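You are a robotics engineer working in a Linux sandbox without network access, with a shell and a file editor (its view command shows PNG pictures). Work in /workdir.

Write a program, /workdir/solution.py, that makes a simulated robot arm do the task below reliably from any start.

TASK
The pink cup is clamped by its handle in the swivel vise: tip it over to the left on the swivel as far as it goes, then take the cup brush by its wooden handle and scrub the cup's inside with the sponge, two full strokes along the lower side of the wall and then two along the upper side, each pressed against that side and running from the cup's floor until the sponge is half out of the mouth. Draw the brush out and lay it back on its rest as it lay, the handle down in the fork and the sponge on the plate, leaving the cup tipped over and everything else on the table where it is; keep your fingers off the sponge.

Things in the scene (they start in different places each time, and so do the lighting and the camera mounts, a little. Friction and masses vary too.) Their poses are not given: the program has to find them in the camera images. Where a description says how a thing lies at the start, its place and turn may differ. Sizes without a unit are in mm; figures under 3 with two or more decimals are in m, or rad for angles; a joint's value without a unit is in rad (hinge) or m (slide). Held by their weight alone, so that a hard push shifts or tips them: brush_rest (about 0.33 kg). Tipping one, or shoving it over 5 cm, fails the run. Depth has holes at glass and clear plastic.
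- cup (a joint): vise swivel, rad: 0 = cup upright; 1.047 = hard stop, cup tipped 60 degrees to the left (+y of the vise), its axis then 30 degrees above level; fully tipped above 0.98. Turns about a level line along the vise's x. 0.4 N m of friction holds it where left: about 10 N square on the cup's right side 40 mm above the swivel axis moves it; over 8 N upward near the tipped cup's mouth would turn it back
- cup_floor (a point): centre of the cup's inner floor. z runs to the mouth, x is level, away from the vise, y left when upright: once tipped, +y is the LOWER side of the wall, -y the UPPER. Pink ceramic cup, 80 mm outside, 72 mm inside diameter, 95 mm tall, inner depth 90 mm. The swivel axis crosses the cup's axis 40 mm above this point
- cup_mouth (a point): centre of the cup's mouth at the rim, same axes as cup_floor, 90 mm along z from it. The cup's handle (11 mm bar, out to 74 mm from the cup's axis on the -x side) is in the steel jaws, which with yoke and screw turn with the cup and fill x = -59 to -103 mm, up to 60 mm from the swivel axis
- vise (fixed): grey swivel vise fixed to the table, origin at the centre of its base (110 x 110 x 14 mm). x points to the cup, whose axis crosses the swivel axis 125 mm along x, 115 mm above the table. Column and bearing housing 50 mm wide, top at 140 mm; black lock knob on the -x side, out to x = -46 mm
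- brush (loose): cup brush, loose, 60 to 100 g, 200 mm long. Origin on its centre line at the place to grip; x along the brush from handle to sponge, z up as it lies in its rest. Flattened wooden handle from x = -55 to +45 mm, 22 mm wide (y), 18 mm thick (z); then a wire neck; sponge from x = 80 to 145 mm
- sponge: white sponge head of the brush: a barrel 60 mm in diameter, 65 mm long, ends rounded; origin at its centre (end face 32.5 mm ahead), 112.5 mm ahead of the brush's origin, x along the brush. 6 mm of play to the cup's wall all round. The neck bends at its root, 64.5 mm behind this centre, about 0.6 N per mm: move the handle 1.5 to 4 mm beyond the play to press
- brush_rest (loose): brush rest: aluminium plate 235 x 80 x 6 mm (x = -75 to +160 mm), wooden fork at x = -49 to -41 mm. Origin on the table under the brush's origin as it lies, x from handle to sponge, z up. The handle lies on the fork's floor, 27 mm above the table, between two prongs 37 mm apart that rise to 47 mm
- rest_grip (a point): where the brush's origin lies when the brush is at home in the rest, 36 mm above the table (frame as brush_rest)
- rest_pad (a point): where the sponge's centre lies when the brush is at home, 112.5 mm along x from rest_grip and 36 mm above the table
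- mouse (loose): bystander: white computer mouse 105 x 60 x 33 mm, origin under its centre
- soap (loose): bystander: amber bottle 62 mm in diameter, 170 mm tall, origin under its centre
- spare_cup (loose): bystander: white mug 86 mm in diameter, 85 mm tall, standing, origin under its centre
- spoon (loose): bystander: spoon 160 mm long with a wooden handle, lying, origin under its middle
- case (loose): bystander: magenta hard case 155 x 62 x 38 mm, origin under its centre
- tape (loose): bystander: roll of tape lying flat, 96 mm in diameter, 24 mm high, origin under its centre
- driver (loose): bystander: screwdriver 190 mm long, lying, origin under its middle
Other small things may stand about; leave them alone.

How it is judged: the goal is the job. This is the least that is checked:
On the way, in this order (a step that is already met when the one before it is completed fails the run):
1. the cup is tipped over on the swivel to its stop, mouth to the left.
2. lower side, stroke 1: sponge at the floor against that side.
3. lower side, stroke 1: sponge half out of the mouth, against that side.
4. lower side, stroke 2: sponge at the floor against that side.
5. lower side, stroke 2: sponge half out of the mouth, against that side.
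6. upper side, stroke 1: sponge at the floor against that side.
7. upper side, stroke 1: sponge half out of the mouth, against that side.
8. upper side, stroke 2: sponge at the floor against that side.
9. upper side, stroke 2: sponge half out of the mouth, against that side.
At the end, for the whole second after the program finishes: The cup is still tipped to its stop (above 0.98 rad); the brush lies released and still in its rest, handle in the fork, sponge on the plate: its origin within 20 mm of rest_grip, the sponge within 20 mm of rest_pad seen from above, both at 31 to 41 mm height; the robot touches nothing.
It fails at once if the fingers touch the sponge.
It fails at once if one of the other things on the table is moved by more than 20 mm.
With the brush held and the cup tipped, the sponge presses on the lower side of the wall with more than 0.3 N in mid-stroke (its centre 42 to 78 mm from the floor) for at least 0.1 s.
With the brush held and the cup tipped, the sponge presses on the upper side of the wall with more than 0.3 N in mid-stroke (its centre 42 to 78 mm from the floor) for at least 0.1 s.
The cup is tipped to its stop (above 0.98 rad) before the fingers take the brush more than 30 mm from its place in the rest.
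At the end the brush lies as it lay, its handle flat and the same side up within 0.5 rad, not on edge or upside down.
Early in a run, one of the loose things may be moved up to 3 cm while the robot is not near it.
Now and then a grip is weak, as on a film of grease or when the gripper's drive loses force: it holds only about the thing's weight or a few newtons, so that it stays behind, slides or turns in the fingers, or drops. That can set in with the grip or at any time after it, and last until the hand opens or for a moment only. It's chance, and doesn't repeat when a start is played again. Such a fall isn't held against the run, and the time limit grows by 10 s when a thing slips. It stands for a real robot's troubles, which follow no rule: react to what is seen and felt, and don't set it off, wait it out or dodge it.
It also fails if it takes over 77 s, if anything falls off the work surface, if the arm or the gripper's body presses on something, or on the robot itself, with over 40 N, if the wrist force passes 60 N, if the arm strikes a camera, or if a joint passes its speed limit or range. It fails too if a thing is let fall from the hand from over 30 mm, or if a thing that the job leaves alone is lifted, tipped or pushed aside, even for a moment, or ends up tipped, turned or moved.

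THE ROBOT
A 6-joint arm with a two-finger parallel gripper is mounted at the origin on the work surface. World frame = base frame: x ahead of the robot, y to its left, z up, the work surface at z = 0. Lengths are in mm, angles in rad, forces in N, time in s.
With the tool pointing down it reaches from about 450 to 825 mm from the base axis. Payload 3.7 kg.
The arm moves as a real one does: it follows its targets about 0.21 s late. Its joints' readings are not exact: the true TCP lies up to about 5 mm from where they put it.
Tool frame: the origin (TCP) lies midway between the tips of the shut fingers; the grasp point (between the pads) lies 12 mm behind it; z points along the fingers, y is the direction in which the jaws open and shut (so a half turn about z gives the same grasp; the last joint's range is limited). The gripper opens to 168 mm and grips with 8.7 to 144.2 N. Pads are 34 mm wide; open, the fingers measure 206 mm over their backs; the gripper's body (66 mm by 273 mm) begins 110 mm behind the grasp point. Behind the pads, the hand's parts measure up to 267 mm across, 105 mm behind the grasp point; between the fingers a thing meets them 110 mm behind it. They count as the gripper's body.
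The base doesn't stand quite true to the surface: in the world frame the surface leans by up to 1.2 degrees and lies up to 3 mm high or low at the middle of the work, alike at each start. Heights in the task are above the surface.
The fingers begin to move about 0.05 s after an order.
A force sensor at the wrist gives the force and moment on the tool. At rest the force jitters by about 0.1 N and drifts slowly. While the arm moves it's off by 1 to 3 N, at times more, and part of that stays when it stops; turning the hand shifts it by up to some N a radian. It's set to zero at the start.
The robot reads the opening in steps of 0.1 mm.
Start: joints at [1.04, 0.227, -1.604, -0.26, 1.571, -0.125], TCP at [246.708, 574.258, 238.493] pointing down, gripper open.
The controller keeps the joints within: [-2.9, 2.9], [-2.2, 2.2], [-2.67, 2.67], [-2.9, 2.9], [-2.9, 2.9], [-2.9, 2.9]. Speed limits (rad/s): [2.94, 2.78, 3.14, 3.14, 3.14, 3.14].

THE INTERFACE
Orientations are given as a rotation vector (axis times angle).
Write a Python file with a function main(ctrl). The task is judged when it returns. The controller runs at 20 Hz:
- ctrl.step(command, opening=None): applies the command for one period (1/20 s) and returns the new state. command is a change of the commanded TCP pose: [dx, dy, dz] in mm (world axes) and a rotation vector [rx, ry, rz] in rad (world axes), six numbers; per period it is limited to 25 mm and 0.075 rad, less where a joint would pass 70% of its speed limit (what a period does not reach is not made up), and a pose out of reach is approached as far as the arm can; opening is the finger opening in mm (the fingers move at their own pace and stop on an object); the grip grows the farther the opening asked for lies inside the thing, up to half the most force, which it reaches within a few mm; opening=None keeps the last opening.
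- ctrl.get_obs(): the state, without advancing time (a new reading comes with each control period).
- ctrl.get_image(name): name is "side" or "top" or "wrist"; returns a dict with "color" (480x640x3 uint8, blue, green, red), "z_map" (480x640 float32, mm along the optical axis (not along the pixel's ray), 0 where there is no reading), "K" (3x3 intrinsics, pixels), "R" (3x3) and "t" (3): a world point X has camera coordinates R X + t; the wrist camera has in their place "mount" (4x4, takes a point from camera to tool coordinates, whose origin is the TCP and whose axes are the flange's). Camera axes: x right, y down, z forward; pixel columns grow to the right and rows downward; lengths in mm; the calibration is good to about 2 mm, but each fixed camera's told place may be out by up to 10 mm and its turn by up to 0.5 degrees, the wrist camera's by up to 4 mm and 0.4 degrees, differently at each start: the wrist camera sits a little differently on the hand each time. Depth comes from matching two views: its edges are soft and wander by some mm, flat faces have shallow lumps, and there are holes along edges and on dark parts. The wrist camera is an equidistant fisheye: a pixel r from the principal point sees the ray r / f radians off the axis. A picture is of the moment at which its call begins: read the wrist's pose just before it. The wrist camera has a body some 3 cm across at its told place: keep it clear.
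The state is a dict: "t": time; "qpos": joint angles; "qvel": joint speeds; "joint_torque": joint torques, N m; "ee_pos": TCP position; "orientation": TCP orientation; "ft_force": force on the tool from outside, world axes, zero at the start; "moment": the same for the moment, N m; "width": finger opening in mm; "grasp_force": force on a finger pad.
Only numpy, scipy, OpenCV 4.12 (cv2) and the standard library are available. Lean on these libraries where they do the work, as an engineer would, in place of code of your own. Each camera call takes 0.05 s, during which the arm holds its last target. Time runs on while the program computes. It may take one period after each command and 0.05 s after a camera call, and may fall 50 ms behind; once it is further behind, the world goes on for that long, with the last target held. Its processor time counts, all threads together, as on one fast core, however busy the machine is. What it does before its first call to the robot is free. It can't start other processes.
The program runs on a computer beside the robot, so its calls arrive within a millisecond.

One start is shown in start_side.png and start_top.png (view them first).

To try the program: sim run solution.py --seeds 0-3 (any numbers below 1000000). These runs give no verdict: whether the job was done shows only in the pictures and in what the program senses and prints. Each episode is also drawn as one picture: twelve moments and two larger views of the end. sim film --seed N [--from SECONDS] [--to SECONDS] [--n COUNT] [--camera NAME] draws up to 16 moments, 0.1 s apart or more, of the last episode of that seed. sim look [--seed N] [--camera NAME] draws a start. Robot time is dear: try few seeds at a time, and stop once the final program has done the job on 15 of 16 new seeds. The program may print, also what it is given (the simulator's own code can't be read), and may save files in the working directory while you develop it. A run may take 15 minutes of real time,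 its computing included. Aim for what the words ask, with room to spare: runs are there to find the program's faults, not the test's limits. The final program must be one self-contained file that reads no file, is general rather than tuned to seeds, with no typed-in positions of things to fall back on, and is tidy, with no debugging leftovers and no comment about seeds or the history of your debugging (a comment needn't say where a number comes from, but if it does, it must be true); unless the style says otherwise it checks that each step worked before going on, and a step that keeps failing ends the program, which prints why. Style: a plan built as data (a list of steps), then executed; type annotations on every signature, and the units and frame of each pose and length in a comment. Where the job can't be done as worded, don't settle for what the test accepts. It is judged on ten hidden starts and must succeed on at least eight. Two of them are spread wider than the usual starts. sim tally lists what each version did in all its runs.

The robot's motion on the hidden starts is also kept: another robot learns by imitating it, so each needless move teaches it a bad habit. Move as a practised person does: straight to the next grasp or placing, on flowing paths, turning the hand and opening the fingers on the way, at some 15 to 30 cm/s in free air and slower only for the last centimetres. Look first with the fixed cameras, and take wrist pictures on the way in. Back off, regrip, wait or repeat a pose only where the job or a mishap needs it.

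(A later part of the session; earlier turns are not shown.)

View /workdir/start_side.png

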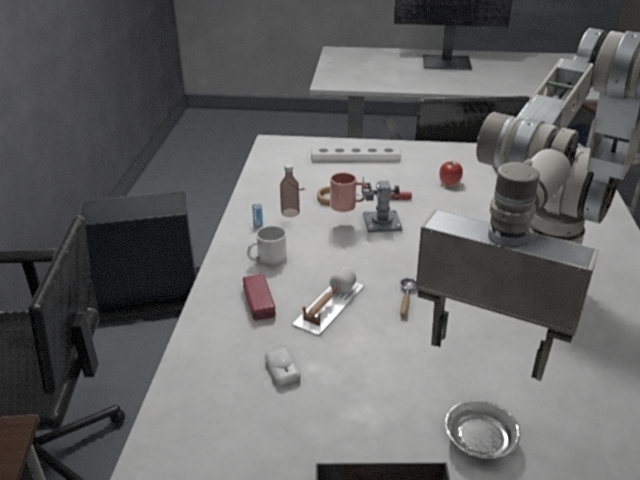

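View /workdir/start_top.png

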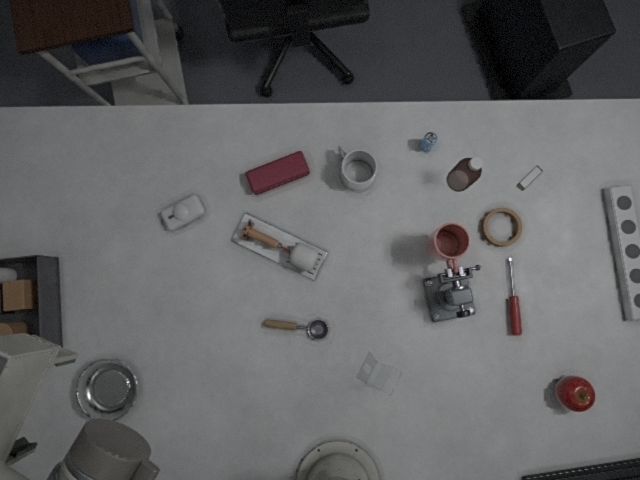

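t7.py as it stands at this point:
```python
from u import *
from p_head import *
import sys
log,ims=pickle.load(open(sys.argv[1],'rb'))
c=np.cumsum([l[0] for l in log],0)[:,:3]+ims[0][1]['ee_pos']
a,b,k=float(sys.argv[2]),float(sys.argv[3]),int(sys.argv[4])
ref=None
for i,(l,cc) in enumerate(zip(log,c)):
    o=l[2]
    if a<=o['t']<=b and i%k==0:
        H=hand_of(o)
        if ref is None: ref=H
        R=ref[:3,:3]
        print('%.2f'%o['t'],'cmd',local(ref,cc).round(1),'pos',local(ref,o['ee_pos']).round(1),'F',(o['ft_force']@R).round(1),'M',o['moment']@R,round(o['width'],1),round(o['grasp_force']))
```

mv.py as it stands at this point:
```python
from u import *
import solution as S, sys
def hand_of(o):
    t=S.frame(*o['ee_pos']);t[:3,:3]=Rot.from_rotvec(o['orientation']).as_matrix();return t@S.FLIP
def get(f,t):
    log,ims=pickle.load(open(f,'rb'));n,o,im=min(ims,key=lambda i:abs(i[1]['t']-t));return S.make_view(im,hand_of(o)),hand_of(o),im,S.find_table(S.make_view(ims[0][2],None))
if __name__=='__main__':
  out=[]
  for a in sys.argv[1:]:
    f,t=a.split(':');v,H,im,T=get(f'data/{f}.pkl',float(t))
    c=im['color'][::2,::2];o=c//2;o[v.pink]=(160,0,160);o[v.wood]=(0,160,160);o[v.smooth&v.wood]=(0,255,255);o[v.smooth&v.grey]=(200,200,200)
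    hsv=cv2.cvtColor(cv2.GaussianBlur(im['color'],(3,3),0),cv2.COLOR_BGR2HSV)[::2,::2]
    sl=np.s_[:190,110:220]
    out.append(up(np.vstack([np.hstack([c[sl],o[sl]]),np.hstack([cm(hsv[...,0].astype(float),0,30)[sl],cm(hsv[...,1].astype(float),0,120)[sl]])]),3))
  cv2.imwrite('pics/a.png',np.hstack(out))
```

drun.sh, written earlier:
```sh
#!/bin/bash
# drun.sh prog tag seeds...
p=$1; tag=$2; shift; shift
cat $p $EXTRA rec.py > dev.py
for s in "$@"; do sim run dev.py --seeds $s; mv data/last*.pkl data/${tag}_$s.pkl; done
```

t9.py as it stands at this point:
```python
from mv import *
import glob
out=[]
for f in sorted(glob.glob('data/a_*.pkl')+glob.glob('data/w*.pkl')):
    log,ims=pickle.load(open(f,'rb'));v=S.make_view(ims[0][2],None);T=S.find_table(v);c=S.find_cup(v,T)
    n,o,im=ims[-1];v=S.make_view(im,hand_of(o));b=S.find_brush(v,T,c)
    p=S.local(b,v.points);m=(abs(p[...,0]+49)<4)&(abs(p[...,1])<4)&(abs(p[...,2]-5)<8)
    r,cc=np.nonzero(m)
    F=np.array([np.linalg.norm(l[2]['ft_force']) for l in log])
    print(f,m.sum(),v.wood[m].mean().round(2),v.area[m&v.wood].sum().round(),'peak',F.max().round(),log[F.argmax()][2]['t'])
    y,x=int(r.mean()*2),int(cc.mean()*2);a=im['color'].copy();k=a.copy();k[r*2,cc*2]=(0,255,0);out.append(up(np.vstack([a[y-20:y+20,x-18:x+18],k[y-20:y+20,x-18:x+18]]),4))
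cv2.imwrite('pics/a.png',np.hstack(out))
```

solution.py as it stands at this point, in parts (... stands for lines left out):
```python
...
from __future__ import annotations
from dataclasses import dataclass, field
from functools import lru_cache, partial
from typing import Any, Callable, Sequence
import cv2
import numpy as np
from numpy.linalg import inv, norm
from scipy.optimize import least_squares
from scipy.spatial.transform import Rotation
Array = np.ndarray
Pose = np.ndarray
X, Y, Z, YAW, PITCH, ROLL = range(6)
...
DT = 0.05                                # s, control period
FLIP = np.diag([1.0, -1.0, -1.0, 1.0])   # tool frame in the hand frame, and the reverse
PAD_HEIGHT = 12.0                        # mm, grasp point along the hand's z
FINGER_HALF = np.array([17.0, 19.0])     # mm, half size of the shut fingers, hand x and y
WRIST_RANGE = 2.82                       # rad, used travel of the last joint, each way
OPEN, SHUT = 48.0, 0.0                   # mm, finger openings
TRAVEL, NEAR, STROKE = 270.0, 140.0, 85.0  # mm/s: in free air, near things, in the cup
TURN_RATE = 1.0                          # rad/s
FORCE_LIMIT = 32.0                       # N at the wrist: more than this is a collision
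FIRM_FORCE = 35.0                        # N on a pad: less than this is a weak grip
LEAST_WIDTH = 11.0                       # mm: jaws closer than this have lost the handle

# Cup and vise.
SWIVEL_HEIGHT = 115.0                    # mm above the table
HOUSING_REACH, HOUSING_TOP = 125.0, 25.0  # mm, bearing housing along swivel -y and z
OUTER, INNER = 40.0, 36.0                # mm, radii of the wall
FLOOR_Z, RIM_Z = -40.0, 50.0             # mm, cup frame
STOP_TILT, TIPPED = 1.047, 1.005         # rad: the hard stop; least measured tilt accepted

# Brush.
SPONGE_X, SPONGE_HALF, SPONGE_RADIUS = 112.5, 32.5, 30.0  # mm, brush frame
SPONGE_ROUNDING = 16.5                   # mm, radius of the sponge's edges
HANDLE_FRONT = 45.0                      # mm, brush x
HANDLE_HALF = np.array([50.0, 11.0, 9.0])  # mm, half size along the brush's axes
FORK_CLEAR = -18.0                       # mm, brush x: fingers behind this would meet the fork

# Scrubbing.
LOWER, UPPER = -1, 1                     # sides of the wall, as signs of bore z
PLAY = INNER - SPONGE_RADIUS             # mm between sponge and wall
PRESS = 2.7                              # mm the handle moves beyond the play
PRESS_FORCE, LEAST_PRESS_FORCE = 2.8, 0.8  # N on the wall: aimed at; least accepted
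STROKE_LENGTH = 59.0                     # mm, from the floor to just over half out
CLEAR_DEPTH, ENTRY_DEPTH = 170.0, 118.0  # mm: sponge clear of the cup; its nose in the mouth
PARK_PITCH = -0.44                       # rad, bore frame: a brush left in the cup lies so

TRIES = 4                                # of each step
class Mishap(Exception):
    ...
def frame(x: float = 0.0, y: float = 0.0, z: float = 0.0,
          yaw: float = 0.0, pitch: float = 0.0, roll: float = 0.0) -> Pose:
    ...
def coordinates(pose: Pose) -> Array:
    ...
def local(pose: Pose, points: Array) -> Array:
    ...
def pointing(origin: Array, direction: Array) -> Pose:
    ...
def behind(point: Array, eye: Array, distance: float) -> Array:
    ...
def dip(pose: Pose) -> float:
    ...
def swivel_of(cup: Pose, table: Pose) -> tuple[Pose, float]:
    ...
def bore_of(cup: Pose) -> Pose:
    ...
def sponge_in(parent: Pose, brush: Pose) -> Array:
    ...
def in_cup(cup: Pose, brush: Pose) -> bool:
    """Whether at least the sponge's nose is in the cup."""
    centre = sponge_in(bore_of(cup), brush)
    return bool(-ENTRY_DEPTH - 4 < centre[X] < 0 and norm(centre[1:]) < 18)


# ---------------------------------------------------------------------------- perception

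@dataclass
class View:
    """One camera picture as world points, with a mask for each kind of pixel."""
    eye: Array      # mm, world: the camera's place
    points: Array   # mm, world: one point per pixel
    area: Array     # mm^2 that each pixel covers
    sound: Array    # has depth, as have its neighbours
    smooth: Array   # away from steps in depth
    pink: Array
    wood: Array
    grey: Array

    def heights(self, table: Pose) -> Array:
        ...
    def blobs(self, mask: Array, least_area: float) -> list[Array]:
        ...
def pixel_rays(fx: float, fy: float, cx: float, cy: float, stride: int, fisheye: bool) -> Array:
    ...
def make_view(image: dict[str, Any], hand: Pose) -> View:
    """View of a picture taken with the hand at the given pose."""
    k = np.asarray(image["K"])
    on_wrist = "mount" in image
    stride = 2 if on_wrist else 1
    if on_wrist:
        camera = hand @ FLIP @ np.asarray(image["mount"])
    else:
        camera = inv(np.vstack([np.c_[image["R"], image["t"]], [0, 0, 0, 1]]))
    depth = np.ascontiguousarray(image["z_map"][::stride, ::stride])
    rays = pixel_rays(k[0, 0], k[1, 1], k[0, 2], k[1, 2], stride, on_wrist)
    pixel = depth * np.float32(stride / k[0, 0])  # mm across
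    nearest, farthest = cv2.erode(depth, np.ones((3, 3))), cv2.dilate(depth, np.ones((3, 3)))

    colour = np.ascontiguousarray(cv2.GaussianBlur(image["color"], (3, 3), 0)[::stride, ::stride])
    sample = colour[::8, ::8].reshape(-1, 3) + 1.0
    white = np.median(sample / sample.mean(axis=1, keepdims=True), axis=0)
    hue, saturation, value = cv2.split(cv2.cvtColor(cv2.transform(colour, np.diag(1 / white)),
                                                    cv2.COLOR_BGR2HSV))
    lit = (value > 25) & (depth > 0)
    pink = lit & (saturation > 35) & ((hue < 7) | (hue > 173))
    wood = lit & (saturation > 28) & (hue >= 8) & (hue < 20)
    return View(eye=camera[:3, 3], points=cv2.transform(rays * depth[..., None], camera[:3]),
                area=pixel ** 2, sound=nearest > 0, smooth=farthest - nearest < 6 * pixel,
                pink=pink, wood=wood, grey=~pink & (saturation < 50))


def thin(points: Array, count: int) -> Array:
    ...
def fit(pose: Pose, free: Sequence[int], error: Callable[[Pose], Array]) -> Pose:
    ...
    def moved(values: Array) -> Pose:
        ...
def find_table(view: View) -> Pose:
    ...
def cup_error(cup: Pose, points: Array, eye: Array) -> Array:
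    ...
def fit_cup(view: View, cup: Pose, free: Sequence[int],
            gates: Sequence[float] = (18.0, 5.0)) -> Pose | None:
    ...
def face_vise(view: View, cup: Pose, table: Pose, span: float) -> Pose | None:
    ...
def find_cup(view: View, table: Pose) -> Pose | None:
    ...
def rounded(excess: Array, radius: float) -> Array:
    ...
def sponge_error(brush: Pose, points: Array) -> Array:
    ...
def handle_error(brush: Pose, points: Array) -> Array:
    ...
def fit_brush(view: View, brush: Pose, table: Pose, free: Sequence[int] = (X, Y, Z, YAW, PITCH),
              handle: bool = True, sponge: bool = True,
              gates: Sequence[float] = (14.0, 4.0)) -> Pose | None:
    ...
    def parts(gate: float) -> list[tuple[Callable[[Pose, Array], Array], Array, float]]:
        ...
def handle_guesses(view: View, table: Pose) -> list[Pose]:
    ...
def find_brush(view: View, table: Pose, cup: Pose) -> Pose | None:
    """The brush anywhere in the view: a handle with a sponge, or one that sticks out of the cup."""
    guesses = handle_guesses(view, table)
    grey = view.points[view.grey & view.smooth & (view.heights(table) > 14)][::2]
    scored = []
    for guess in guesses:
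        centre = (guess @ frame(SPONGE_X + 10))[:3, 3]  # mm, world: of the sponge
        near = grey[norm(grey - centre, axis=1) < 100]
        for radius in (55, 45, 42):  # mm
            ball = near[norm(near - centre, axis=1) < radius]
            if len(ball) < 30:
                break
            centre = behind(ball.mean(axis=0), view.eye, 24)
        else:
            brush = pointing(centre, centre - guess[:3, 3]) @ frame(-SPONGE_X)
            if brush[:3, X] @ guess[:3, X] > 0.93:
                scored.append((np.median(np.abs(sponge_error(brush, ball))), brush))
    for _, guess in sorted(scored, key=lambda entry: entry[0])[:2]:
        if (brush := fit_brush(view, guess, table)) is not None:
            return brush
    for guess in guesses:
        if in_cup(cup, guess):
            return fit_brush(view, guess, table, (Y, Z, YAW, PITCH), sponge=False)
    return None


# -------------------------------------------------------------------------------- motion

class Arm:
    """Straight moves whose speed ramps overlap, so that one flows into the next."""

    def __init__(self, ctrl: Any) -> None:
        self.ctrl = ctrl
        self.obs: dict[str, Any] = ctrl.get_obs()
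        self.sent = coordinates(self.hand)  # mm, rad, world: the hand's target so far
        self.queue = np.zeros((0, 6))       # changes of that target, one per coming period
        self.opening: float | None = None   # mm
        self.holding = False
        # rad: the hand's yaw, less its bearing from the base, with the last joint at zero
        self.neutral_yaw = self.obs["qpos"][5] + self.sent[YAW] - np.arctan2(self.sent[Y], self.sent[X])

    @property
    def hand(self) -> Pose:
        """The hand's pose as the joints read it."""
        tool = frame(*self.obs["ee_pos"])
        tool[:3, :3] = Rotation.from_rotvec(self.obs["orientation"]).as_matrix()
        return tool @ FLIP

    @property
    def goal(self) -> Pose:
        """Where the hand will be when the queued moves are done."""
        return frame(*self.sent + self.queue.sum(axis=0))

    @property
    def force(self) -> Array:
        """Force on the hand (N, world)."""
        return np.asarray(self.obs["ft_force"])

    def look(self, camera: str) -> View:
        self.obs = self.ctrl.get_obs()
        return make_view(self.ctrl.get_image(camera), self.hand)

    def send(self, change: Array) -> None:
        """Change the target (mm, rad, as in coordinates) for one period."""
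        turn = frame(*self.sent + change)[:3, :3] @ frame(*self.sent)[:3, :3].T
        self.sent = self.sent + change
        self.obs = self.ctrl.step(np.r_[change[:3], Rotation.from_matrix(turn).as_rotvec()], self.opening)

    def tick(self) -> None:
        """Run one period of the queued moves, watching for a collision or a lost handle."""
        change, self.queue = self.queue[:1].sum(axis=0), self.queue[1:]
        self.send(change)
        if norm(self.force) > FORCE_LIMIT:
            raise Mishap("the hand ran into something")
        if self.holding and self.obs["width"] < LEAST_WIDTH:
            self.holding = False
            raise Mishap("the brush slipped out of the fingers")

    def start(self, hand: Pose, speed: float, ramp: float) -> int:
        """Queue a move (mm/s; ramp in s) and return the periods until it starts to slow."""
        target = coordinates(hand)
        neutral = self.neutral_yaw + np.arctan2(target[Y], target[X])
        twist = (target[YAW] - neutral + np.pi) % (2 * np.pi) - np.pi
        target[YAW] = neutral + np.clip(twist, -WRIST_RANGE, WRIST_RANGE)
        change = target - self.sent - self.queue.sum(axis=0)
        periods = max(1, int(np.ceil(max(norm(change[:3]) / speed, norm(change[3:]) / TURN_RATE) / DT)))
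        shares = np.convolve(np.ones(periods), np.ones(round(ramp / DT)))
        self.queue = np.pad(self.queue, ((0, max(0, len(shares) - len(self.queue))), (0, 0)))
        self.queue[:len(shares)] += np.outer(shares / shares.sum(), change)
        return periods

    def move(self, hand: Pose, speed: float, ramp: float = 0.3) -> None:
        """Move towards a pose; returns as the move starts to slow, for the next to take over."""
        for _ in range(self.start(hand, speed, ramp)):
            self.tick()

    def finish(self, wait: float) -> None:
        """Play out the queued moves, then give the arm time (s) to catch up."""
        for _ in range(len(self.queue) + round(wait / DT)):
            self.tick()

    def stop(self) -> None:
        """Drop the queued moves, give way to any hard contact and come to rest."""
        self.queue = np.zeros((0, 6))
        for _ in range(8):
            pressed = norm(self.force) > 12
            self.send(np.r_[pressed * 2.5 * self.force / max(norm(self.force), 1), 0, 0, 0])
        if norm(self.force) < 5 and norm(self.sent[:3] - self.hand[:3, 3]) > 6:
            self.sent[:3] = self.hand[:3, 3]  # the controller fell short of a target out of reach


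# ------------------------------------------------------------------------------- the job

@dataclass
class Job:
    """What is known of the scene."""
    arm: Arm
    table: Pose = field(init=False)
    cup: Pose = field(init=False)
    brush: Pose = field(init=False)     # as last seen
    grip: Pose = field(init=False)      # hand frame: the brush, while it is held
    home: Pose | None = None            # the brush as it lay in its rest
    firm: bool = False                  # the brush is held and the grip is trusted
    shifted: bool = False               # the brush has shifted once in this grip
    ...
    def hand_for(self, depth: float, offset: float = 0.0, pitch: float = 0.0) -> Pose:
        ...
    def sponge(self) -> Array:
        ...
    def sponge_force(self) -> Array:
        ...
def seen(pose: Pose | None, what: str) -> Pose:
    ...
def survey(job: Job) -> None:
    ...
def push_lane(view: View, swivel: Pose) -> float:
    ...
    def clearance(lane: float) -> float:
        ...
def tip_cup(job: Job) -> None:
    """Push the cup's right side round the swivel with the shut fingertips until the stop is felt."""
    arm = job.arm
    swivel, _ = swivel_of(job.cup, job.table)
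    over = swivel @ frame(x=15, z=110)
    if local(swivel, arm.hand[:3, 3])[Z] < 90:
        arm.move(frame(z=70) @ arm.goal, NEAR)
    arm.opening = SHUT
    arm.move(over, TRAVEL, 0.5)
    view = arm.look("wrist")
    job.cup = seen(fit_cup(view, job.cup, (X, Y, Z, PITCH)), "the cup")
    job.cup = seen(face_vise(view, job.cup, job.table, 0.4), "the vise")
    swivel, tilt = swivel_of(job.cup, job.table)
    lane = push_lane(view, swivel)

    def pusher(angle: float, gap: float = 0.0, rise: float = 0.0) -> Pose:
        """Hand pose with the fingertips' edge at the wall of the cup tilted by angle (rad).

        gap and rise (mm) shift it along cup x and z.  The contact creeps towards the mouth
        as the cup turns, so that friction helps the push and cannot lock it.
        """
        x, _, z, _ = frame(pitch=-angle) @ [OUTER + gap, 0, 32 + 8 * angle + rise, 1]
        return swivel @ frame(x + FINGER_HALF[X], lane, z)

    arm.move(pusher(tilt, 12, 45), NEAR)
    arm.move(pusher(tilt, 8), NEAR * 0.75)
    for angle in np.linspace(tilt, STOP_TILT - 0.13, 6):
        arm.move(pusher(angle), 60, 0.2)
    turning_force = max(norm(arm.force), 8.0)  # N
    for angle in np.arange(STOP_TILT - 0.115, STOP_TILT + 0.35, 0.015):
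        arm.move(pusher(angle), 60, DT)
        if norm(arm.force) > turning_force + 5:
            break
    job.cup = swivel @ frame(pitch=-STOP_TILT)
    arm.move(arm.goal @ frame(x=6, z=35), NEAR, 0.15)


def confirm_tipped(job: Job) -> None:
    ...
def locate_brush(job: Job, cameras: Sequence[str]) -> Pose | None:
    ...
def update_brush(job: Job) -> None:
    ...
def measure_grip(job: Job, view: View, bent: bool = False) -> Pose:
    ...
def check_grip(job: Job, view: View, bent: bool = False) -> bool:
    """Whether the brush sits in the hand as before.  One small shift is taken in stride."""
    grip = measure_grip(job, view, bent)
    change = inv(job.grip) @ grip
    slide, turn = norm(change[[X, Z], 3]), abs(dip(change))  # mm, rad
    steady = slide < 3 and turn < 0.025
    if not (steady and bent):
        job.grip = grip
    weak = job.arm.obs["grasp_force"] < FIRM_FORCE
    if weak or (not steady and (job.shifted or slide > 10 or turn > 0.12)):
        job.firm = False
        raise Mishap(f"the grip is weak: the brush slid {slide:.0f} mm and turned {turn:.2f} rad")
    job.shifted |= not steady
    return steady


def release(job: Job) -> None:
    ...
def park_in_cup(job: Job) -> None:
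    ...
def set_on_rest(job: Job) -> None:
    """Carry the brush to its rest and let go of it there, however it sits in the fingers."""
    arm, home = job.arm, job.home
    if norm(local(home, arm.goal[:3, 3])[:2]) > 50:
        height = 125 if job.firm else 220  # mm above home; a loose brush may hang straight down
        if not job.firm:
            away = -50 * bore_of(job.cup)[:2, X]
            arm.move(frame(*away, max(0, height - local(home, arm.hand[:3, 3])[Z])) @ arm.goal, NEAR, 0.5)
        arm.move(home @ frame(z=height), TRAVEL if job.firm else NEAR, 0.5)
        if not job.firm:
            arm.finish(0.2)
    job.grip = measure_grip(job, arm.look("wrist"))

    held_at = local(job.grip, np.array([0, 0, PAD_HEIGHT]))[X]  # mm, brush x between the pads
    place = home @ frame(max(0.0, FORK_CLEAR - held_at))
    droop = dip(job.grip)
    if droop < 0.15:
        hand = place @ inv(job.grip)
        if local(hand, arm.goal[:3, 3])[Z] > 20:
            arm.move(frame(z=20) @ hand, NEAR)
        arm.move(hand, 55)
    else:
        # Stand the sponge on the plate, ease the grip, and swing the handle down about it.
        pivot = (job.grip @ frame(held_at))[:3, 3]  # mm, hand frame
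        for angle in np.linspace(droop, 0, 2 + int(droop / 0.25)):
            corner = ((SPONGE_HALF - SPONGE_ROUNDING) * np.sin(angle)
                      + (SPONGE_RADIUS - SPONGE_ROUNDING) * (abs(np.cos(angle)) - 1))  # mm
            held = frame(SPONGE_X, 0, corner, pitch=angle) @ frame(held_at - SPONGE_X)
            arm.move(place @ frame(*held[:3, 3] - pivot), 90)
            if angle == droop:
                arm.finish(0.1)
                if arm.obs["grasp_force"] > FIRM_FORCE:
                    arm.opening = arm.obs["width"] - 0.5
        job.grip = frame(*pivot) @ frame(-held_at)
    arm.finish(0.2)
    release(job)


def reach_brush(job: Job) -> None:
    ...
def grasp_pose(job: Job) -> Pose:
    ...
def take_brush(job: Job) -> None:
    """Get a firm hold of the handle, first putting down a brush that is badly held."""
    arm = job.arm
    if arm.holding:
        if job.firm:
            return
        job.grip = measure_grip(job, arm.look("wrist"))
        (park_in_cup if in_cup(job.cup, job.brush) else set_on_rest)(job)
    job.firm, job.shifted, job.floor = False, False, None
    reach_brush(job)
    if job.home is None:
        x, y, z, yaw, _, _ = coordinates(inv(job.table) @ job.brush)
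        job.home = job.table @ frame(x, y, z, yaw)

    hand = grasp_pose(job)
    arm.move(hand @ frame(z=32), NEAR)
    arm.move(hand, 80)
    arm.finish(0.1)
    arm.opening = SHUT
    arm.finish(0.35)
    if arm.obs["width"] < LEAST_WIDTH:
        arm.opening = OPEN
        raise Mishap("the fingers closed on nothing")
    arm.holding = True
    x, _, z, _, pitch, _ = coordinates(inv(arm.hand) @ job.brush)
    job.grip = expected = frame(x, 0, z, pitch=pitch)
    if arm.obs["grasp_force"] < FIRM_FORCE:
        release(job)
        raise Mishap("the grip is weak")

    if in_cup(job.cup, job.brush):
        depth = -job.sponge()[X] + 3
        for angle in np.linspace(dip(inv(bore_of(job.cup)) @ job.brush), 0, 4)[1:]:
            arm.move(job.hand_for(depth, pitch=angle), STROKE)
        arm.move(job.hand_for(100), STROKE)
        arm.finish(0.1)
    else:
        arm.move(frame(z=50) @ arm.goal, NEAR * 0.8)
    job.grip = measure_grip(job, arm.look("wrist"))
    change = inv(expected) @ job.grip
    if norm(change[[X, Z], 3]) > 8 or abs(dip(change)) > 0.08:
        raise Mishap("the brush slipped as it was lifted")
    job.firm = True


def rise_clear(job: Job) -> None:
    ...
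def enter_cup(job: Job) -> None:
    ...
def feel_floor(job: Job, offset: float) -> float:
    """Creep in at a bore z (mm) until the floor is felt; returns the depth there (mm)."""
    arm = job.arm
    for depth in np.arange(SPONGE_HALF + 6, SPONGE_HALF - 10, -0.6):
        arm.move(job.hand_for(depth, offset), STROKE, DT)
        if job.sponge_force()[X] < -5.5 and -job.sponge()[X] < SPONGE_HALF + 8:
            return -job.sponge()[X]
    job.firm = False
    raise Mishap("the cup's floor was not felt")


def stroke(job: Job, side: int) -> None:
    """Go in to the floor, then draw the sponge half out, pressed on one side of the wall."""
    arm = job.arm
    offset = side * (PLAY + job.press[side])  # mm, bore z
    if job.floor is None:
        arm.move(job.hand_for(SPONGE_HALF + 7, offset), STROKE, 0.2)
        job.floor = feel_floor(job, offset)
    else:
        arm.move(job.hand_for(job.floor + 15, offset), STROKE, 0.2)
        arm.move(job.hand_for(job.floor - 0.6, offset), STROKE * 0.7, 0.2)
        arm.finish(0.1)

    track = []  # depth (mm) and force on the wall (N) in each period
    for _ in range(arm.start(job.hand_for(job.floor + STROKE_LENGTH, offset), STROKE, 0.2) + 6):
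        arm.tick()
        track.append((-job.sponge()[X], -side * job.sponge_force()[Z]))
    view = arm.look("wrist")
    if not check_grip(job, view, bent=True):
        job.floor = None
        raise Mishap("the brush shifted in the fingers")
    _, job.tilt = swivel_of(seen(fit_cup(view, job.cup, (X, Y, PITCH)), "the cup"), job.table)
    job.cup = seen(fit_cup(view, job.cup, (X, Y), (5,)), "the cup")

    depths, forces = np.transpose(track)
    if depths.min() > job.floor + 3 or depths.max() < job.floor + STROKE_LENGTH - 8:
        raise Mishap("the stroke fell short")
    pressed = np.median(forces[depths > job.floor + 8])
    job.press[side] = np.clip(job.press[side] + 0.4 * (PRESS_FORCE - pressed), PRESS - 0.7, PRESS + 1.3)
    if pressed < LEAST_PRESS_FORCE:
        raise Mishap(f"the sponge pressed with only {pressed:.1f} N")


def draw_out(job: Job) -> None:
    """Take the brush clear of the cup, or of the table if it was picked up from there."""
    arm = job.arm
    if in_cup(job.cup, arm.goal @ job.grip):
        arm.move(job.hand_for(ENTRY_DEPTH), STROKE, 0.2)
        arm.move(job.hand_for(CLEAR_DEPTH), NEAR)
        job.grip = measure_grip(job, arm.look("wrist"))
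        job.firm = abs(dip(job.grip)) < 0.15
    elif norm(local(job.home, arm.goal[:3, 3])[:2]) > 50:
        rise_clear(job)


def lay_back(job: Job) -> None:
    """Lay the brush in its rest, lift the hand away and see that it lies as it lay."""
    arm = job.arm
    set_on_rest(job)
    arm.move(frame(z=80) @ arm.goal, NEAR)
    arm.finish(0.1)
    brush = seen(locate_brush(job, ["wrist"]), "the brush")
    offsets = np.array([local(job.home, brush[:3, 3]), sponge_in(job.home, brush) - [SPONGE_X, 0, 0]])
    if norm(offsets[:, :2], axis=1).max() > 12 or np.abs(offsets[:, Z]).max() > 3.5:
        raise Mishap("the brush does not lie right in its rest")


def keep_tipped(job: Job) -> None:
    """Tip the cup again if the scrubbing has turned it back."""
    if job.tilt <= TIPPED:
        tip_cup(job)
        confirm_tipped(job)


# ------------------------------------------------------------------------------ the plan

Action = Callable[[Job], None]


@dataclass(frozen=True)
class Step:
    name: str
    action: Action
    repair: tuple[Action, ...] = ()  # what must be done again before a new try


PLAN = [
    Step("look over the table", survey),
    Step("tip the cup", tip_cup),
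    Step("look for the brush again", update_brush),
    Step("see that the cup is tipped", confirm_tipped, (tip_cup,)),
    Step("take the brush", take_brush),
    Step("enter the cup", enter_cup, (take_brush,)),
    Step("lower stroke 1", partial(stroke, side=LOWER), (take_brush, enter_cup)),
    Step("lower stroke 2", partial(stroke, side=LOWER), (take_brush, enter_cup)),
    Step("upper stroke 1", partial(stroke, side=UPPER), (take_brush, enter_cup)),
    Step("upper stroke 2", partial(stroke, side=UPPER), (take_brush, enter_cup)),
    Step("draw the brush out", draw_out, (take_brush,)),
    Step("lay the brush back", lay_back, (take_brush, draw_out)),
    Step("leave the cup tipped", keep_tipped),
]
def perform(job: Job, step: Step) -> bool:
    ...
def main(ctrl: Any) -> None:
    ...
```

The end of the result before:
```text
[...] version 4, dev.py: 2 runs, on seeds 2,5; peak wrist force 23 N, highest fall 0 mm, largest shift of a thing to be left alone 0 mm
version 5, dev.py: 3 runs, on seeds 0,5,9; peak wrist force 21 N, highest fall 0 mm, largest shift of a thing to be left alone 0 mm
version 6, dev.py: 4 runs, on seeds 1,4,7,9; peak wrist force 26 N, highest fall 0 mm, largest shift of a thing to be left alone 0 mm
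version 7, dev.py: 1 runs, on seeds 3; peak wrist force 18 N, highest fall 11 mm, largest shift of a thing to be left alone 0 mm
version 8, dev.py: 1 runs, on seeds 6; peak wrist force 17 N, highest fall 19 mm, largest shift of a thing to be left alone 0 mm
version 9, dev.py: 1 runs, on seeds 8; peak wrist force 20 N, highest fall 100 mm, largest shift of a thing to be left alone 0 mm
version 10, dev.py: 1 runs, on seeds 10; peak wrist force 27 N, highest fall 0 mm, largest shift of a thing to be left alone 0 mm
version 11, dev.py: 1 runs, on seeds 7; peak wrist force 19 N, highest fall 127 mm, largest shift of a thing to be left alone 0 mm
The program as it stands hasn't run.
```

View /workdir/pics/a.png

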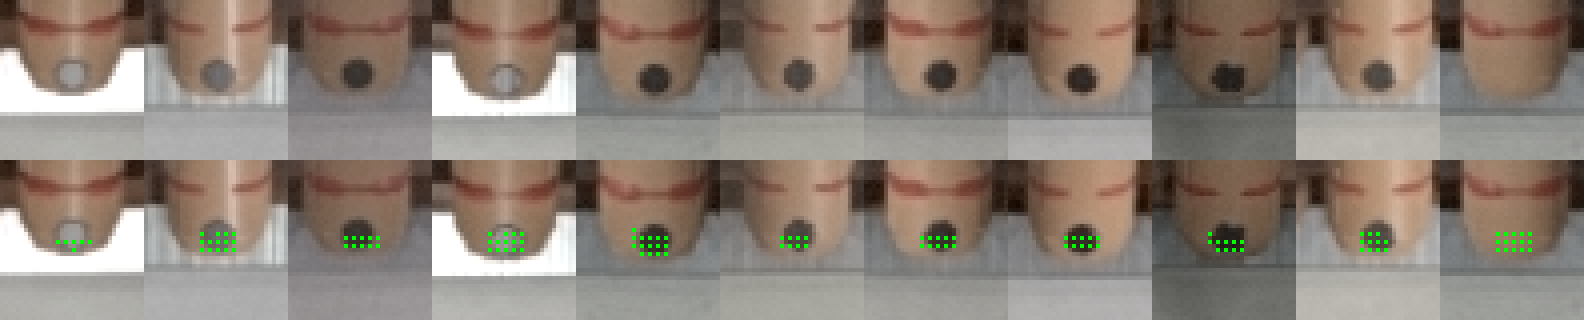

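```bash
cd /workdir; python3 t7.py data/w4_10.pkl 5.2 6.5 1 | cut -c1-90; echo; python3 t7.py data/w3_8.pkl 17.9 19.0 1 | cut -c1-90
```

```text
5.20 cmd [-13.3   0.5   1. ] pos [0. 0. 0.] F [ 9.  -2.3  1.6] M [-0.7  -2.54  0.04] 0.4 4
5.25 cmd [-14.8   0.5   1. ] pos [-2.5  0.1  0.3] F [ 9.  -1.2  1.9] M [-0.47 -2.5   0.04]
5.30 cmd [-15.7   0.5   0.9] pos [-5.   0.2  0.5] F [9.3 0.1 2.3] M [-0.29 -2.42  0.03] 0.
5.35 cmd [-16.7   0.5   0.8] pos [-7.4  0.3  0.8] F [8.4 0.3 2.2] M [-0.21 -2.33  0.04] 0.
5.40 cmd [-17.6   0.5   0.7] pos [-9.4  0.4  0.9] F [8.  0.9 2.4] M [-0.11 -2.23  0.03] 0.
5.45 cmd [-18.5   0.5   0.6] pos [-11.1   0.5   1. ] F [7.9 1.  2.3] M [-0.02 -2.17  0.02]
5.50 cmd [-19.5   0.5   0.4] pos [-12.4   0.5   1. ] F [7.5 1.2 2.6] M [ 0.06 -2.14  0.02]
5.55 cmd [-20.4   0.5   0.3] pos [-13.6   0.5   1.1] F [7.7 0.8 2.7] M [ 0.09 -2.12  0.02]
5.60 cmd [-21.3   0.5   0.1] pos [-14.6   0.5   1.1] F [7.5 0.9 3.1] M [ 0.1  -2.09  0.03]
5.65 cmd [-22.2   0.5  -0.1] pos [-15.6   0.4   1.1] F [7.6 1.  3.1] M [ 0.1  -2.06  0.02]
5.70 cmd [-23.2   0.5  -0.3] pos [-16.6   0.4   1.1] F [7.6 1.1 3.1] M [ 0.1  -2.04  0.02]
5.75 cmd [-24.1   0.5  -0.5] pos [-17.6   0.5   1.2] F [7.4 0.4 3. ] M [-0.09 -2.01  0.04]
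5.80 cmd [-25.    0.5  -0.7] pos [-18.5   0.6   1.3] F [ 7.5 -0.1  3.1] M [-0.2  -1.98  0.
5.85 cmd [-25.9   0.5  -1. ] pos [-19.4   0.7   1.4] F [11.  -0.5  5. ] M [-0.44 -2.97  0.
5.90 cmd [-26.8   0.5  -1.2] pos [-19.7   0.9   1.6] F [12.3 -2.3  6.2] M [-0.86 -3.41  0.
5.95 cmd [-27.7   0.5  -1.5] pos [-19.8   1.    1.6] F [14.5 -3.6  7.6] M [-1.31 -3.96  0.
6.00 cmd [-28.6   0.5  -1.8] pos [-19.9   1.    1.6] F [16.5 -6.   9.8] M [-1.94 -4.54  0.
6.05 cmd [-28.3   0.5   0.2] pos [-20.    1.1   1.6] F [18.7 -8.5 12.1] M [-2.69 -5.11  0.
6.10 cmd [-27.6   0.4   4. ] pos [-20.1   1.1   1.6] F [21.  -9.4 13.7] M [-2.88 -5.67  0.
6.15 cmd [-26.5   0.4   9.9] pos [-20.1   1.1   1.6] F [22.3 -7.2 13.5] M [-2.34 -6.01  0.
6.20 cmd [-25.5   0.4  15.7] pos [-20.4   0.8   2. ] F [17.1  2.1  5.4] M [ 0.44 -4.35  0.
6.25 cmd [-24.4   0.4  21.5] pos [-22.4   0.5   3.4] F [7.  2.3 1.6] M [ 0.26 -1.75  0.01]
6.30 cmd [-23.4   0.4  27.3] pos [-25.1  -0.1   5.9] F [-0.8  0.6 -2.2] M [-0.02  0.19 -0.
6.40 cmd [-23.8   0.4  31.5] pos [-25.9  -0.2  15.1] F [-0.1  0.4 -0.5] M [-0.03  0.03 -0.
6.45 cmd [-25.6   0.4  34. ] pos [-25.7   0.6  20.6] F [0.3 0.8 1.6] M [ 0.02  0.01 -0.02]
6.50 cmd [-29.    0.4  34.9] pos [-25.4   1.   25.3] F [0.3 0.6 1.1] M [-0.   -0.02 -0.01]

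17.90 cmd [17.  -0.7 -3. ] pos [0. 0. 0.] F [-1.4 -0.5 -0.9] M [ 0.   -1.4   0.01] 21.8 72
17.95 cmd [19.7 -0.8 -3.4] pos [ 4.1 -0.1 -0.6] F [-1.2  0.9  0.5] M [-0.01 -1.36  0.02] 2
18.00 cmd [21.3 -0.8 -3.5] pos [ 8.2 -0.1 -1.1] F [-1.9  0.6  0.7] M [-0.   -1.36  0.01] 2
18.05 cmd [21.9 -0.8 -3.6] pos [12.  -0.2 -1.7] F [-1.9  1.4  1.1] M [ 0.   -1.38  0.01] 2
18.10 cmd [22.5 -0.8 -3.6] pos [15.2 -0.4 -2.3] F [-2.1  1.   2.2] M [ 0.02 -1.37  0.01] 2
18.15 cmd [23.1 -0.8 -3.6] pos [17.6 -0.5 -2.7] F [-2.   1.   2.3] M [ 0.01 -1.36  0.01] 2
18.20 cmd [23.7 -0.8 -3.6] pos [19.4 -0.6 -2.9] F [-1.9  0.7  2.7] M [-0.   -1.32  0.  ] 2
18.25 cmd [24.3 -0.8 -3.6] pos [20.5 -0.6 -2.9] F [-2.4  0.9  2.6] M [-0.02 -1.3   0.  ] 2
18.30 cmd [24.9 -0.8 -3.6] pos [21.4 -0.5 -2.9] F [-2.6  1.1  2.6] M [-0.04 -1.29 -0.01] 2
18.35 cmd [25.5 -0.8 -3.6] pos [22.1 -0.5 -2.8] F [-2.9  0.6  2.5] M [-0.04 -1.28 -0.  ] 2
18.40 cmd [26.1 -0.9 -3.6] pos [22.8 -0.4 -2.7] F [-2.7  1.1  2.3] M [-0.04 -1.28 -0.01] 2
18.45 cmd [26.7 -0.9 -3.6] pos [23.4 -0.4 -2.8] F [-2.7  0.9  2.5] M [-0.03 -1.26  0.  ] 2
18.50 cmd [27.3 -0.9 -3.6] pos [24.1 -0.5 -2.8] F [-2.9  0.9  2.5] M [-0.02 -1.26  0.  ] 2
18.55 cmd [27.9 -0.9 -3.6] pos [24.8 -0.5 -2.9] F [-2.8  1.   2.8] M [-0.   -1.26  0.  ] 2
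18.60 cmd [28.5 -0.9 -3.6] pos [25.4 -0.5 -3. ] F [-5.   0.6  3.3] M [-0.08 -0.63  0.01] 2
18.65 cmd [29.1 -0.9 -3.6] pos [25.6 -0.2 -3.1] F [-13.3  -0.3   5.5] M [-0.47  1.43 -0.08
18.70 cmd [28.1 -0.9 -3.6] pos [25.6  0.1 -3.2] F [-17.4  -1.3   7.1] M [-0.73  2.49 -0.13
18.75 cmd [26.  -0.9 -3.6] pos [25.7  0.4 -3.3] F [-19.9  -1.5   8.3] M [-0.79  3.16 -0.14
18.80 cmd [22.9 -0.8 -3.6] pos [25.7  0.6 -3.3] F [-19.8  -1.5   8.5] M [-0.79  3.05 -0.14
18.85 cmd [18.7 -0.8 -3.5] pos [25.6  0.6 -3.2] F [-16.8  -1.8   6.6] M [-0.82  2.37 -0.15
18.90 cmd [14.5 -0.8 -3.5] pos [25.4  0.5 -2.9] F [-4.3  1.5  2.3] M [ 0.1  -0.76 -0.01] 2
18.95 cmd [10.4 -0.7 -3.5] pos [24.8 -0.2 -2.7] F [1.1 0.6 1.1] M [ 0.01 -2.07  0.04] 21.8
19.00 cmd [ 6.2 -0.7 -3.4] pos [22.5 -0.7 -2.8] F [0.5 0.8 1.6] M [ 0.05 -1.99  0.03] 21.8
```

```bash
cd /workdir; python3 - <<'E'
s=open('solution.py').read()
def rep(a,b,n=1):
    global s
    assert s.count(a)>=1,a
    s=s.replace(a,b)
rep('''        if norm(arm.force) > turning_force + 5:
            break
''','''        if norm(arm.force) > turning_force + 4:
            break
    arm.move(pusher(angle - 0.07), NEAR, DT)  # the arm lags: take the pressure off at once
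''')
rep("arm.move(arm.goal @ frame(x=6, z=35), NEAR, 0.15)","arm.move(arm.goal @ frame(x=3, z=35), NEAR, 0.15)")
rep("SPONGE_HALF - 10, -0.6)","SPONGE_HALF - 10, -0.5)")
rep('''            return -job.sponge()[X]
''','''            floor = -job.sponge()[X]
            arm.move(job.hand_for(floor + 0.5, offset), STROKE, DT)
            return floor
''')
rep("job.floor - 0.6","job.floor - 0.3")
rep("FORCE_LIMIT = 32.0","FORCE_LIMIT = 35.0")
rep("PRESS = 2.7 ","PRESS = 2.8 ")
rep("PRESS - 0.7, PRESS + 1.3","PRESS - 0.7, PRESS + 0.9")
# firm lives in the arm, which watches the grip force
rep('''    firm: bool = False                  # the brush is held and the grip is trusted
''','')
rep('''        self.holding = False
        # rad''','''        self.holding = False                # the handle is between the fingers
        self.firm = False                   # ... and the grip on it is trusted
        self.weak_periods = 0
        # rad''')
rep('''            self.holding = False
            raise Mishap("the brush slipped out of the fingers")
''','''            self.holding = self.firm = False
            raise Mishap("the brush slipped out of the fingers")
        self.weak_periods = self.weak_periods + 1 if self.obs["grasp_force"] < FIRM_FORCE else 0
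        if self.firm and self.weak_periods * DT > 0.2:
            self.firm = False
            raise Mishap("the gripper has lost its force")
''')
rep("watching for a collision or a lost handle","watching for a collision or a failing grip")
rep("job.firm","job.arm.firm")
import re
out=[];local_arm=False
for l in s.split('\n'):
    if l.startswith('def ') or l.startswith('class '): local_arm=False
    if local_arm: l=l.replace('job.arm.','arm.')
    if re.match(r'    arm(, home)? = job\.arm',l): local_arm=True
    out.append(l)
s='\n'.join(out)
rep('''    weak = job.arm.obs["grasp_force"] < FIRM_FORCE
    if weak or (not steady and (job.shifted or slide > 10 or turn > 0.12)):''','''    if not steady and (job.shifted or slide > 10 or turn > 0.12):''')
rep('''    job.grip = measure_grip(job, arm.look("wrist"))

    held_at''','''    job.grip = measure_grip(job, arm.look("wrist"))
    arm.firm = False  # from here on a failing grip is no reason to stop

    held_at''')
rep('''def lay_back''','''def retrieve(job: Job) -> None:
    """Take the brush anew, unless it is in the hand and can go straight to its rest."""
    if not job.arm.holding or in_cup(job.cup, job.arm.hand @ job.grip):
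        take_brush(job)
        draw_out(job)


def lay_back''')
rep('''    Step("draw the brush out", draw_out, (take_brush,)),
    Step("lay the brush back", lay_back, (take_brush, draw_out)),
    Step("leave the cup tipped", keep_tipped),
''','''    Step("draw the brush out", draw_out, (retrieve,)),
    Step("lay the brush back", lay_back, (retrieve,)),
    Step("see that the same side is up", confirm_side_up),
    Step("leave the cup tipped", keep_tipped),
''')
rep('''    elif norm(local(job.home, arm.goal[:3, 3])[:2]) > 50:''','''    elif arm.firm and norm(local(job.home, arm.goal[:3, 3])[:2]) > 50:''')
rep('''def keep_tipped''','''def confirm_side_up(job: Job) -> None:
    """A fall can roll the brush over; this cannot be put right, but it must be reported."""
    if not shows_rivet(job.arm.look("wrist"), job.brush):
        raise Mishap("the rivet on top of the handle does not show: the brush has rolled over")


def keep_tipped''')
rep('''# -------------------------------------------------------------------------------- motion''','''def shows_rivet(view: View, brush: Pose) -> bool:
    """Whether the grey rivet on the upper side of the handle's tail is in sight."""
    p = local(brush, view.points)
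    top = (np.abs(p[..., Y]) < 4) & (np.abs(p[..., Z] - 6) < 8)
    spot, wood = view.chroma[top & (np.abs(p[..., X] - RIVET_X) < 2.5)], view.chroma[top & (np.abs(p[..., X] + 30) < 6)]
    return bool(len(spot) and len(wood) and spot.min() < 0.6 * np.median(wood))


# -------------------------------------------------------------------------------- motion''')
rep('''    grey: Array
''','''    grey: Array
    chroma: Array   # strength of the colour, 0 to 255
''')
rep("grey=~pink & (saturation < 50))","grey=~pink & (saturation < 50),\n                chroma=cv2.multiply(saturation, value, scale=1 / 255))")
rep('''FORK_CLEAR =''','''RIVET_X = -48.0                          # mm, brush x
FORK_CLEAR =''')
open('solution.py','w').write(s)
E
cat > t9.py <<'E'
from mv import *
import glob
for f in sorted(glob.glob('data/a_*.pkl')+glob.glob('data/w*.pkl')):
    log,ims=pickle.load(open(f,'rb'));v=S.make_view(ims[0][2],None);T=S.find_table(v);c=S.find_cup(v,T)
    n,o,im=ims[-1];v=S.make_view(im,hand_of(o));b=S.find_brush(v,T,c)
    p=S.local(b,v.points);top=(abs(p[...,1])<4)&(abs(p[...,2]-6)<8);sp=v.chroma[top&(abs(p[...,0]+48)<2.5)]
    print(f,S.shows_rivet(v,b),len(sp),sp.min(),np.median(v.chroma[top&(abs(p[...,0]+30)<6)]))
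E
python3 t9.py
cat >> dbg.py <<'E'
_ub=update_brush
_lb=locate_brush
def locate_brush(job,cams):
    b0=job.brush;r=_lb(job,cams);print('   %.2f locate'%job.arm.obs['t'],cams,C(None if r is None else inv(b0)@r));return r
_pl=push_lane
def push_lane(v,s):
    r=_pl(v,s)
    if r: print('   LANE',r)
    return r
E
EXTRA=dbg.py ./drun.sh solution.py b 20 21 22 23 24 25 26 27 > b.log; grep -E "^seed.*ran|peaks|s, |Done|Stop|LANE|locate|Error|upper stroke 2 t|back tilt" b.log | cut -c1-200
```

```text
data/a_0.pkl True 5 5 48.0
data/a_1.pkl True 10 6 48.0
data/a_4.pkl True 8 13 43.0
data/a_5.pkl True 6 4 46.0
data/a_7.pkl True 10 7 49.0
data/a_9.pkl True 7 11 45.0
data/w1_3.pkl True 9 7 51.0
data/w2_6.pkl True 10 11 58.0
data/w3_8.pkl True 8 6 41.5
data/w4_10.pkl True 4 10 52.5
data/w5_7.pkl False 7 44 49.0
seed 20: ran (28.7 s)
  peaks (forces smoothed over 0.04 s; joint_speed as a share of its limit): {'wrist_N': 13.32, 'joint_speed': 0.28}
       6.90 locate ['top'] [0.7, -6.9, 0.2, 3.9, 0.6, 0.0]
       9.30 locate ['wrist'] [-9.6, 9.4, 2.0, -1.7, 1.2, 0.1]
    22.55 upper stroke 2 tilt 1.041 floor 32.2 press [3.7  2.49] dcup [0.0, 0.1, 0.0] 
       27.30 locate ['wrist'] [-0.4, 0.1, -1.6, 0.4, 0.9, -0.2]
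    27.30 lay the brush back tilt 1.041 floor 32.2 press [3.7  2.49] dcup [0.0, -0.0, 0.0] ('home', [-0.9, 0.1, -0.1, 0.4, 0.8, -0.2], [599.6, 145.3, 36.2, -93.6, -1.3, 0.2])
    Done: the cup is tipped and scrubbed, and the brush is back in its rest.
seed 21: ran (28.95 s)
  peaks (forces smoothed over 0.04 s; joint_speed as a share of its limit): {'wrist_N': 15.1, 'joint_speed': 0.21}
       7.00 locate ['top'] [1.0, -1.3, -0.4, 0.1, -0.0, -0.0]
       9.50 locate ['wrist'] [8.3, -7.7, 3.4, -2.3, 0.7, -0.0]
    22.75 upper stroke 2 tilt 1.056 floor 32.9 press [3.66 2.37] dcup [0.1, -0.0, 0.0] 
       27.55 locate ['wrist'] [-0.5, -0.4, -1.5, -0.0, -0.2, -0.4]
    27.55 lay the brush back tilt 1.056 floor 32.9 press [3.66 2.37] dcup [-0.0, 0.0, 0.0] ('home', [-0.7, -0.3, 0.0, -0.0, -0.2, -0.5], [646.4, 165.2, 35.3, -75.3, -0.7, 0.4])
    Done: the cup is tipped and scrubbed, and the brush is back in its rest.
seed 22: ran (28.2 s)
  peaks (forces smoothed over 0.04 s; joint_speed as a share of its limit): {'wrist_N': 16.23, 'joint_speed': 0.23}
       6.35 locate ['top'] [2.9, -1.4, 0.0, 0.6, 0.5, -0.1]
       8.75 locate ['wrist'] [-5.7, 6.5, -3.2, -1.8, -0.1, 0.0]
    22.00 upper stroke 2 tilt 1.055 floor 33.6 press [3.53 2.89] dcup [-0.0, 0.0, 0.0] 
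       26.80 locate ['wrist'] [0.4, -0.2, -1.7, 0.2, -0.1, -0.4]
    26.80 lay the brush back tilt 1.055 floor 33.6 press [3.53 2.89] dcup [0.0, 0.0, 0.0] ('home', [-0.1, -0.2, -0.1, 0.2, -0.2, -0.4], [492.2, 305.9, 29.7, -89.6, -0.9, 0.4])
    Done: the cup is tipped and scrubbed, and the brush is back in its rest.
seed 23: ran (34.75 s)
  peaks (forces smoothed over 0.04 s; joint_speed as a share of its limit): {'wrist_N': 38.91, 'joint_speed': 0.26}
       6.65 locate ['top'] [3.8, -1.8, 0.4, -0.2, 0.5, -0.0]
       8.85 locate ['wrist'] [-10.4, -2.3, 3.8, 1.8, 1.4, -0.0]
    15.0 s, lower stroke 1: the hand ran into something
    21.6 s, lower stroke 2: the stroke fell short
    28.75 upper stroke 2 tilt 1.042 floor 33.7 press [3.32 3.13] dcup [-0.0, -0.1, -0.0] 
       33.35 locate ['wrist'] [-0.1, -0.4, -1.8, 0.0, 0.4, -0.5]
    33.35 lay the brush back tilt 1.042 floor 33.7 press [3.32 3.13] dcup [0.0, -0.0, 0.0] ('home', [-0.3, -0.0, -0.3, -0.0, 0.4, -0.5], [640.0, 179.1, 37.9, -105.4, -0.8, 0.5])
    Done: the cup is tipped and scrubbed, and the brush is back in its rest.
seed 24: ran (30.15 s)
  peaks (forces smoothed over 0.04 s; joint_speed as a share of its limit): {'wrist_N': 14.92, 'joint_speed': 0.25}
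       6.75 locate ['top'] [-2.1, 2.6, 0.0, -1.3, 0.1, 0.0]
       9.70 locate ['wrist'] [21.8, 5.5, 5.9, 0.9, -0.7, -0.0]
    23.50 upper stroke 2 tilt 1.056 floor 31.6 press [3.7  2.25] dcup [-0.0, -0.0, 0.0] 
       28.75 locate ['wrist'] [0.4, 0.3, -1.6, 0.4, -0.2, 0.3]
    28.75 lay the brush back tilt 1.056 floor 31.6 press [3.7  2.25] dcup [0.0, 0.0, -0.0] ('home', [-0.1, 0.5, -0.1, 0.5, -0.3, 0.3], [441.9, 351.0, 29.1, -55.9, -0.7, -0.3])
    Done: the cup is tipped and scrubbed, and the brush is back in its rest.
seed 25: ran (29.8 s)
  peaks (forces smoothed over 0.04 s; joint_speed as a share of its limit): {'wrist_N': 15.78, 'joint_speed': 0.37}
       7.10 locate ['top'] [0.4, 3.7, -0.7, -1.6, -0.7, 0.1]
       9.90 locate ['wrist'] [-5.2, 12.0, 19.3, 0.8, 0.9, -0.1]
    23.35 upper stroke 2 tilt 1.040 floor 31.7 press [3.41 2.68] dcup [0.0, -0.1, 0.0] 
       28.40 locate ['wrist'] [0.3, 2.2, -1.6, -0.6, 0.4, -0.7]
    28.40 lay the brush back tilt 1.040 floor 31.7 press [3.41 2.68] dcup [0.0, 0.0, 0.0] ('home', [0.1, 2.2, -0.0, -0.6, 0.4, -0.7], [614.1, 199.5, 34.7, -126.4, -0.9, 0.7])
    Done: the cup is tipped and scrubbed, and the brush is back in its rest.
seed 26: ran (30.25 s)
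  peaks (forces smoothed over 0.04 s; joint_speed as a share of its limit): {'wrist_N': 15.94, 'joint_speed': 0.23}
       6.80 locate ['top'] [4.0, -1.2, -0.4, 1.2, -1.0, -0.1]
       9.80 locate ['wrist'] [0.2, 12.4, 4.5, -0.8, 0.7, -0.0]
    23.55 upper stroke 2 tilt 1.048 floor 33.4 press [3.55 2.71] dcup [0.0, 0.0, 0.0] 
       28.85 locate ['wrist'] [-0.5, -0.1, -1.6, 0.5, -0.0, -0.0]
    28.85 lay the brush back tilt 1.048 floor 33.4 press [3.55 2.71] dcup [-0.0, 0.0, 0.0] ('home', [-0.9, -0.1, -0.1, 0.5, -0.1, -0.0], [507.1, 316.2, 31.0, -79.8, -0.7, 0.0])
    Done: the cup is tipped and scrubbed, and the brush is back in its rest.
seed 27: ran (29.35 s)
  peaks (forces smoothed over 0.04 s; joint_speed as a share of its limit): {'wrist_N': 13.52, 'joint_speed': 0.29}
       6.55 locate ['top'] [0.6, -1.0, -0.2, 1.5, -0.3, -0.0]
       9.40 locate ['wrist'] [-7.5, -7.8, 7.1, -0.5, 0.3, -0.0]
    22.80 upper stroke 2 tilt 1.048 floor 34.5 press [3.3  2.81] dcup [0.0, -0.1, 0.0] 
       27.95 locate ['wrist'] [0.1, -1.1, -1.7, 0.1, 0.5, -0.8]
    27.95 lay the brush back tilt 1.048 floor 34.5 press [3.3  2.81] dcup [-0.0, 0.0, 0.0] ('home', [-0.0, -1.0, -0.1, 0.1, 0.5, -0.8], [665.0, 218.3, 33.0, -112.3, -1.2, 0.8])
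    Done: the cup is tipped and scrubbed, and the brush is back in its rest.
```

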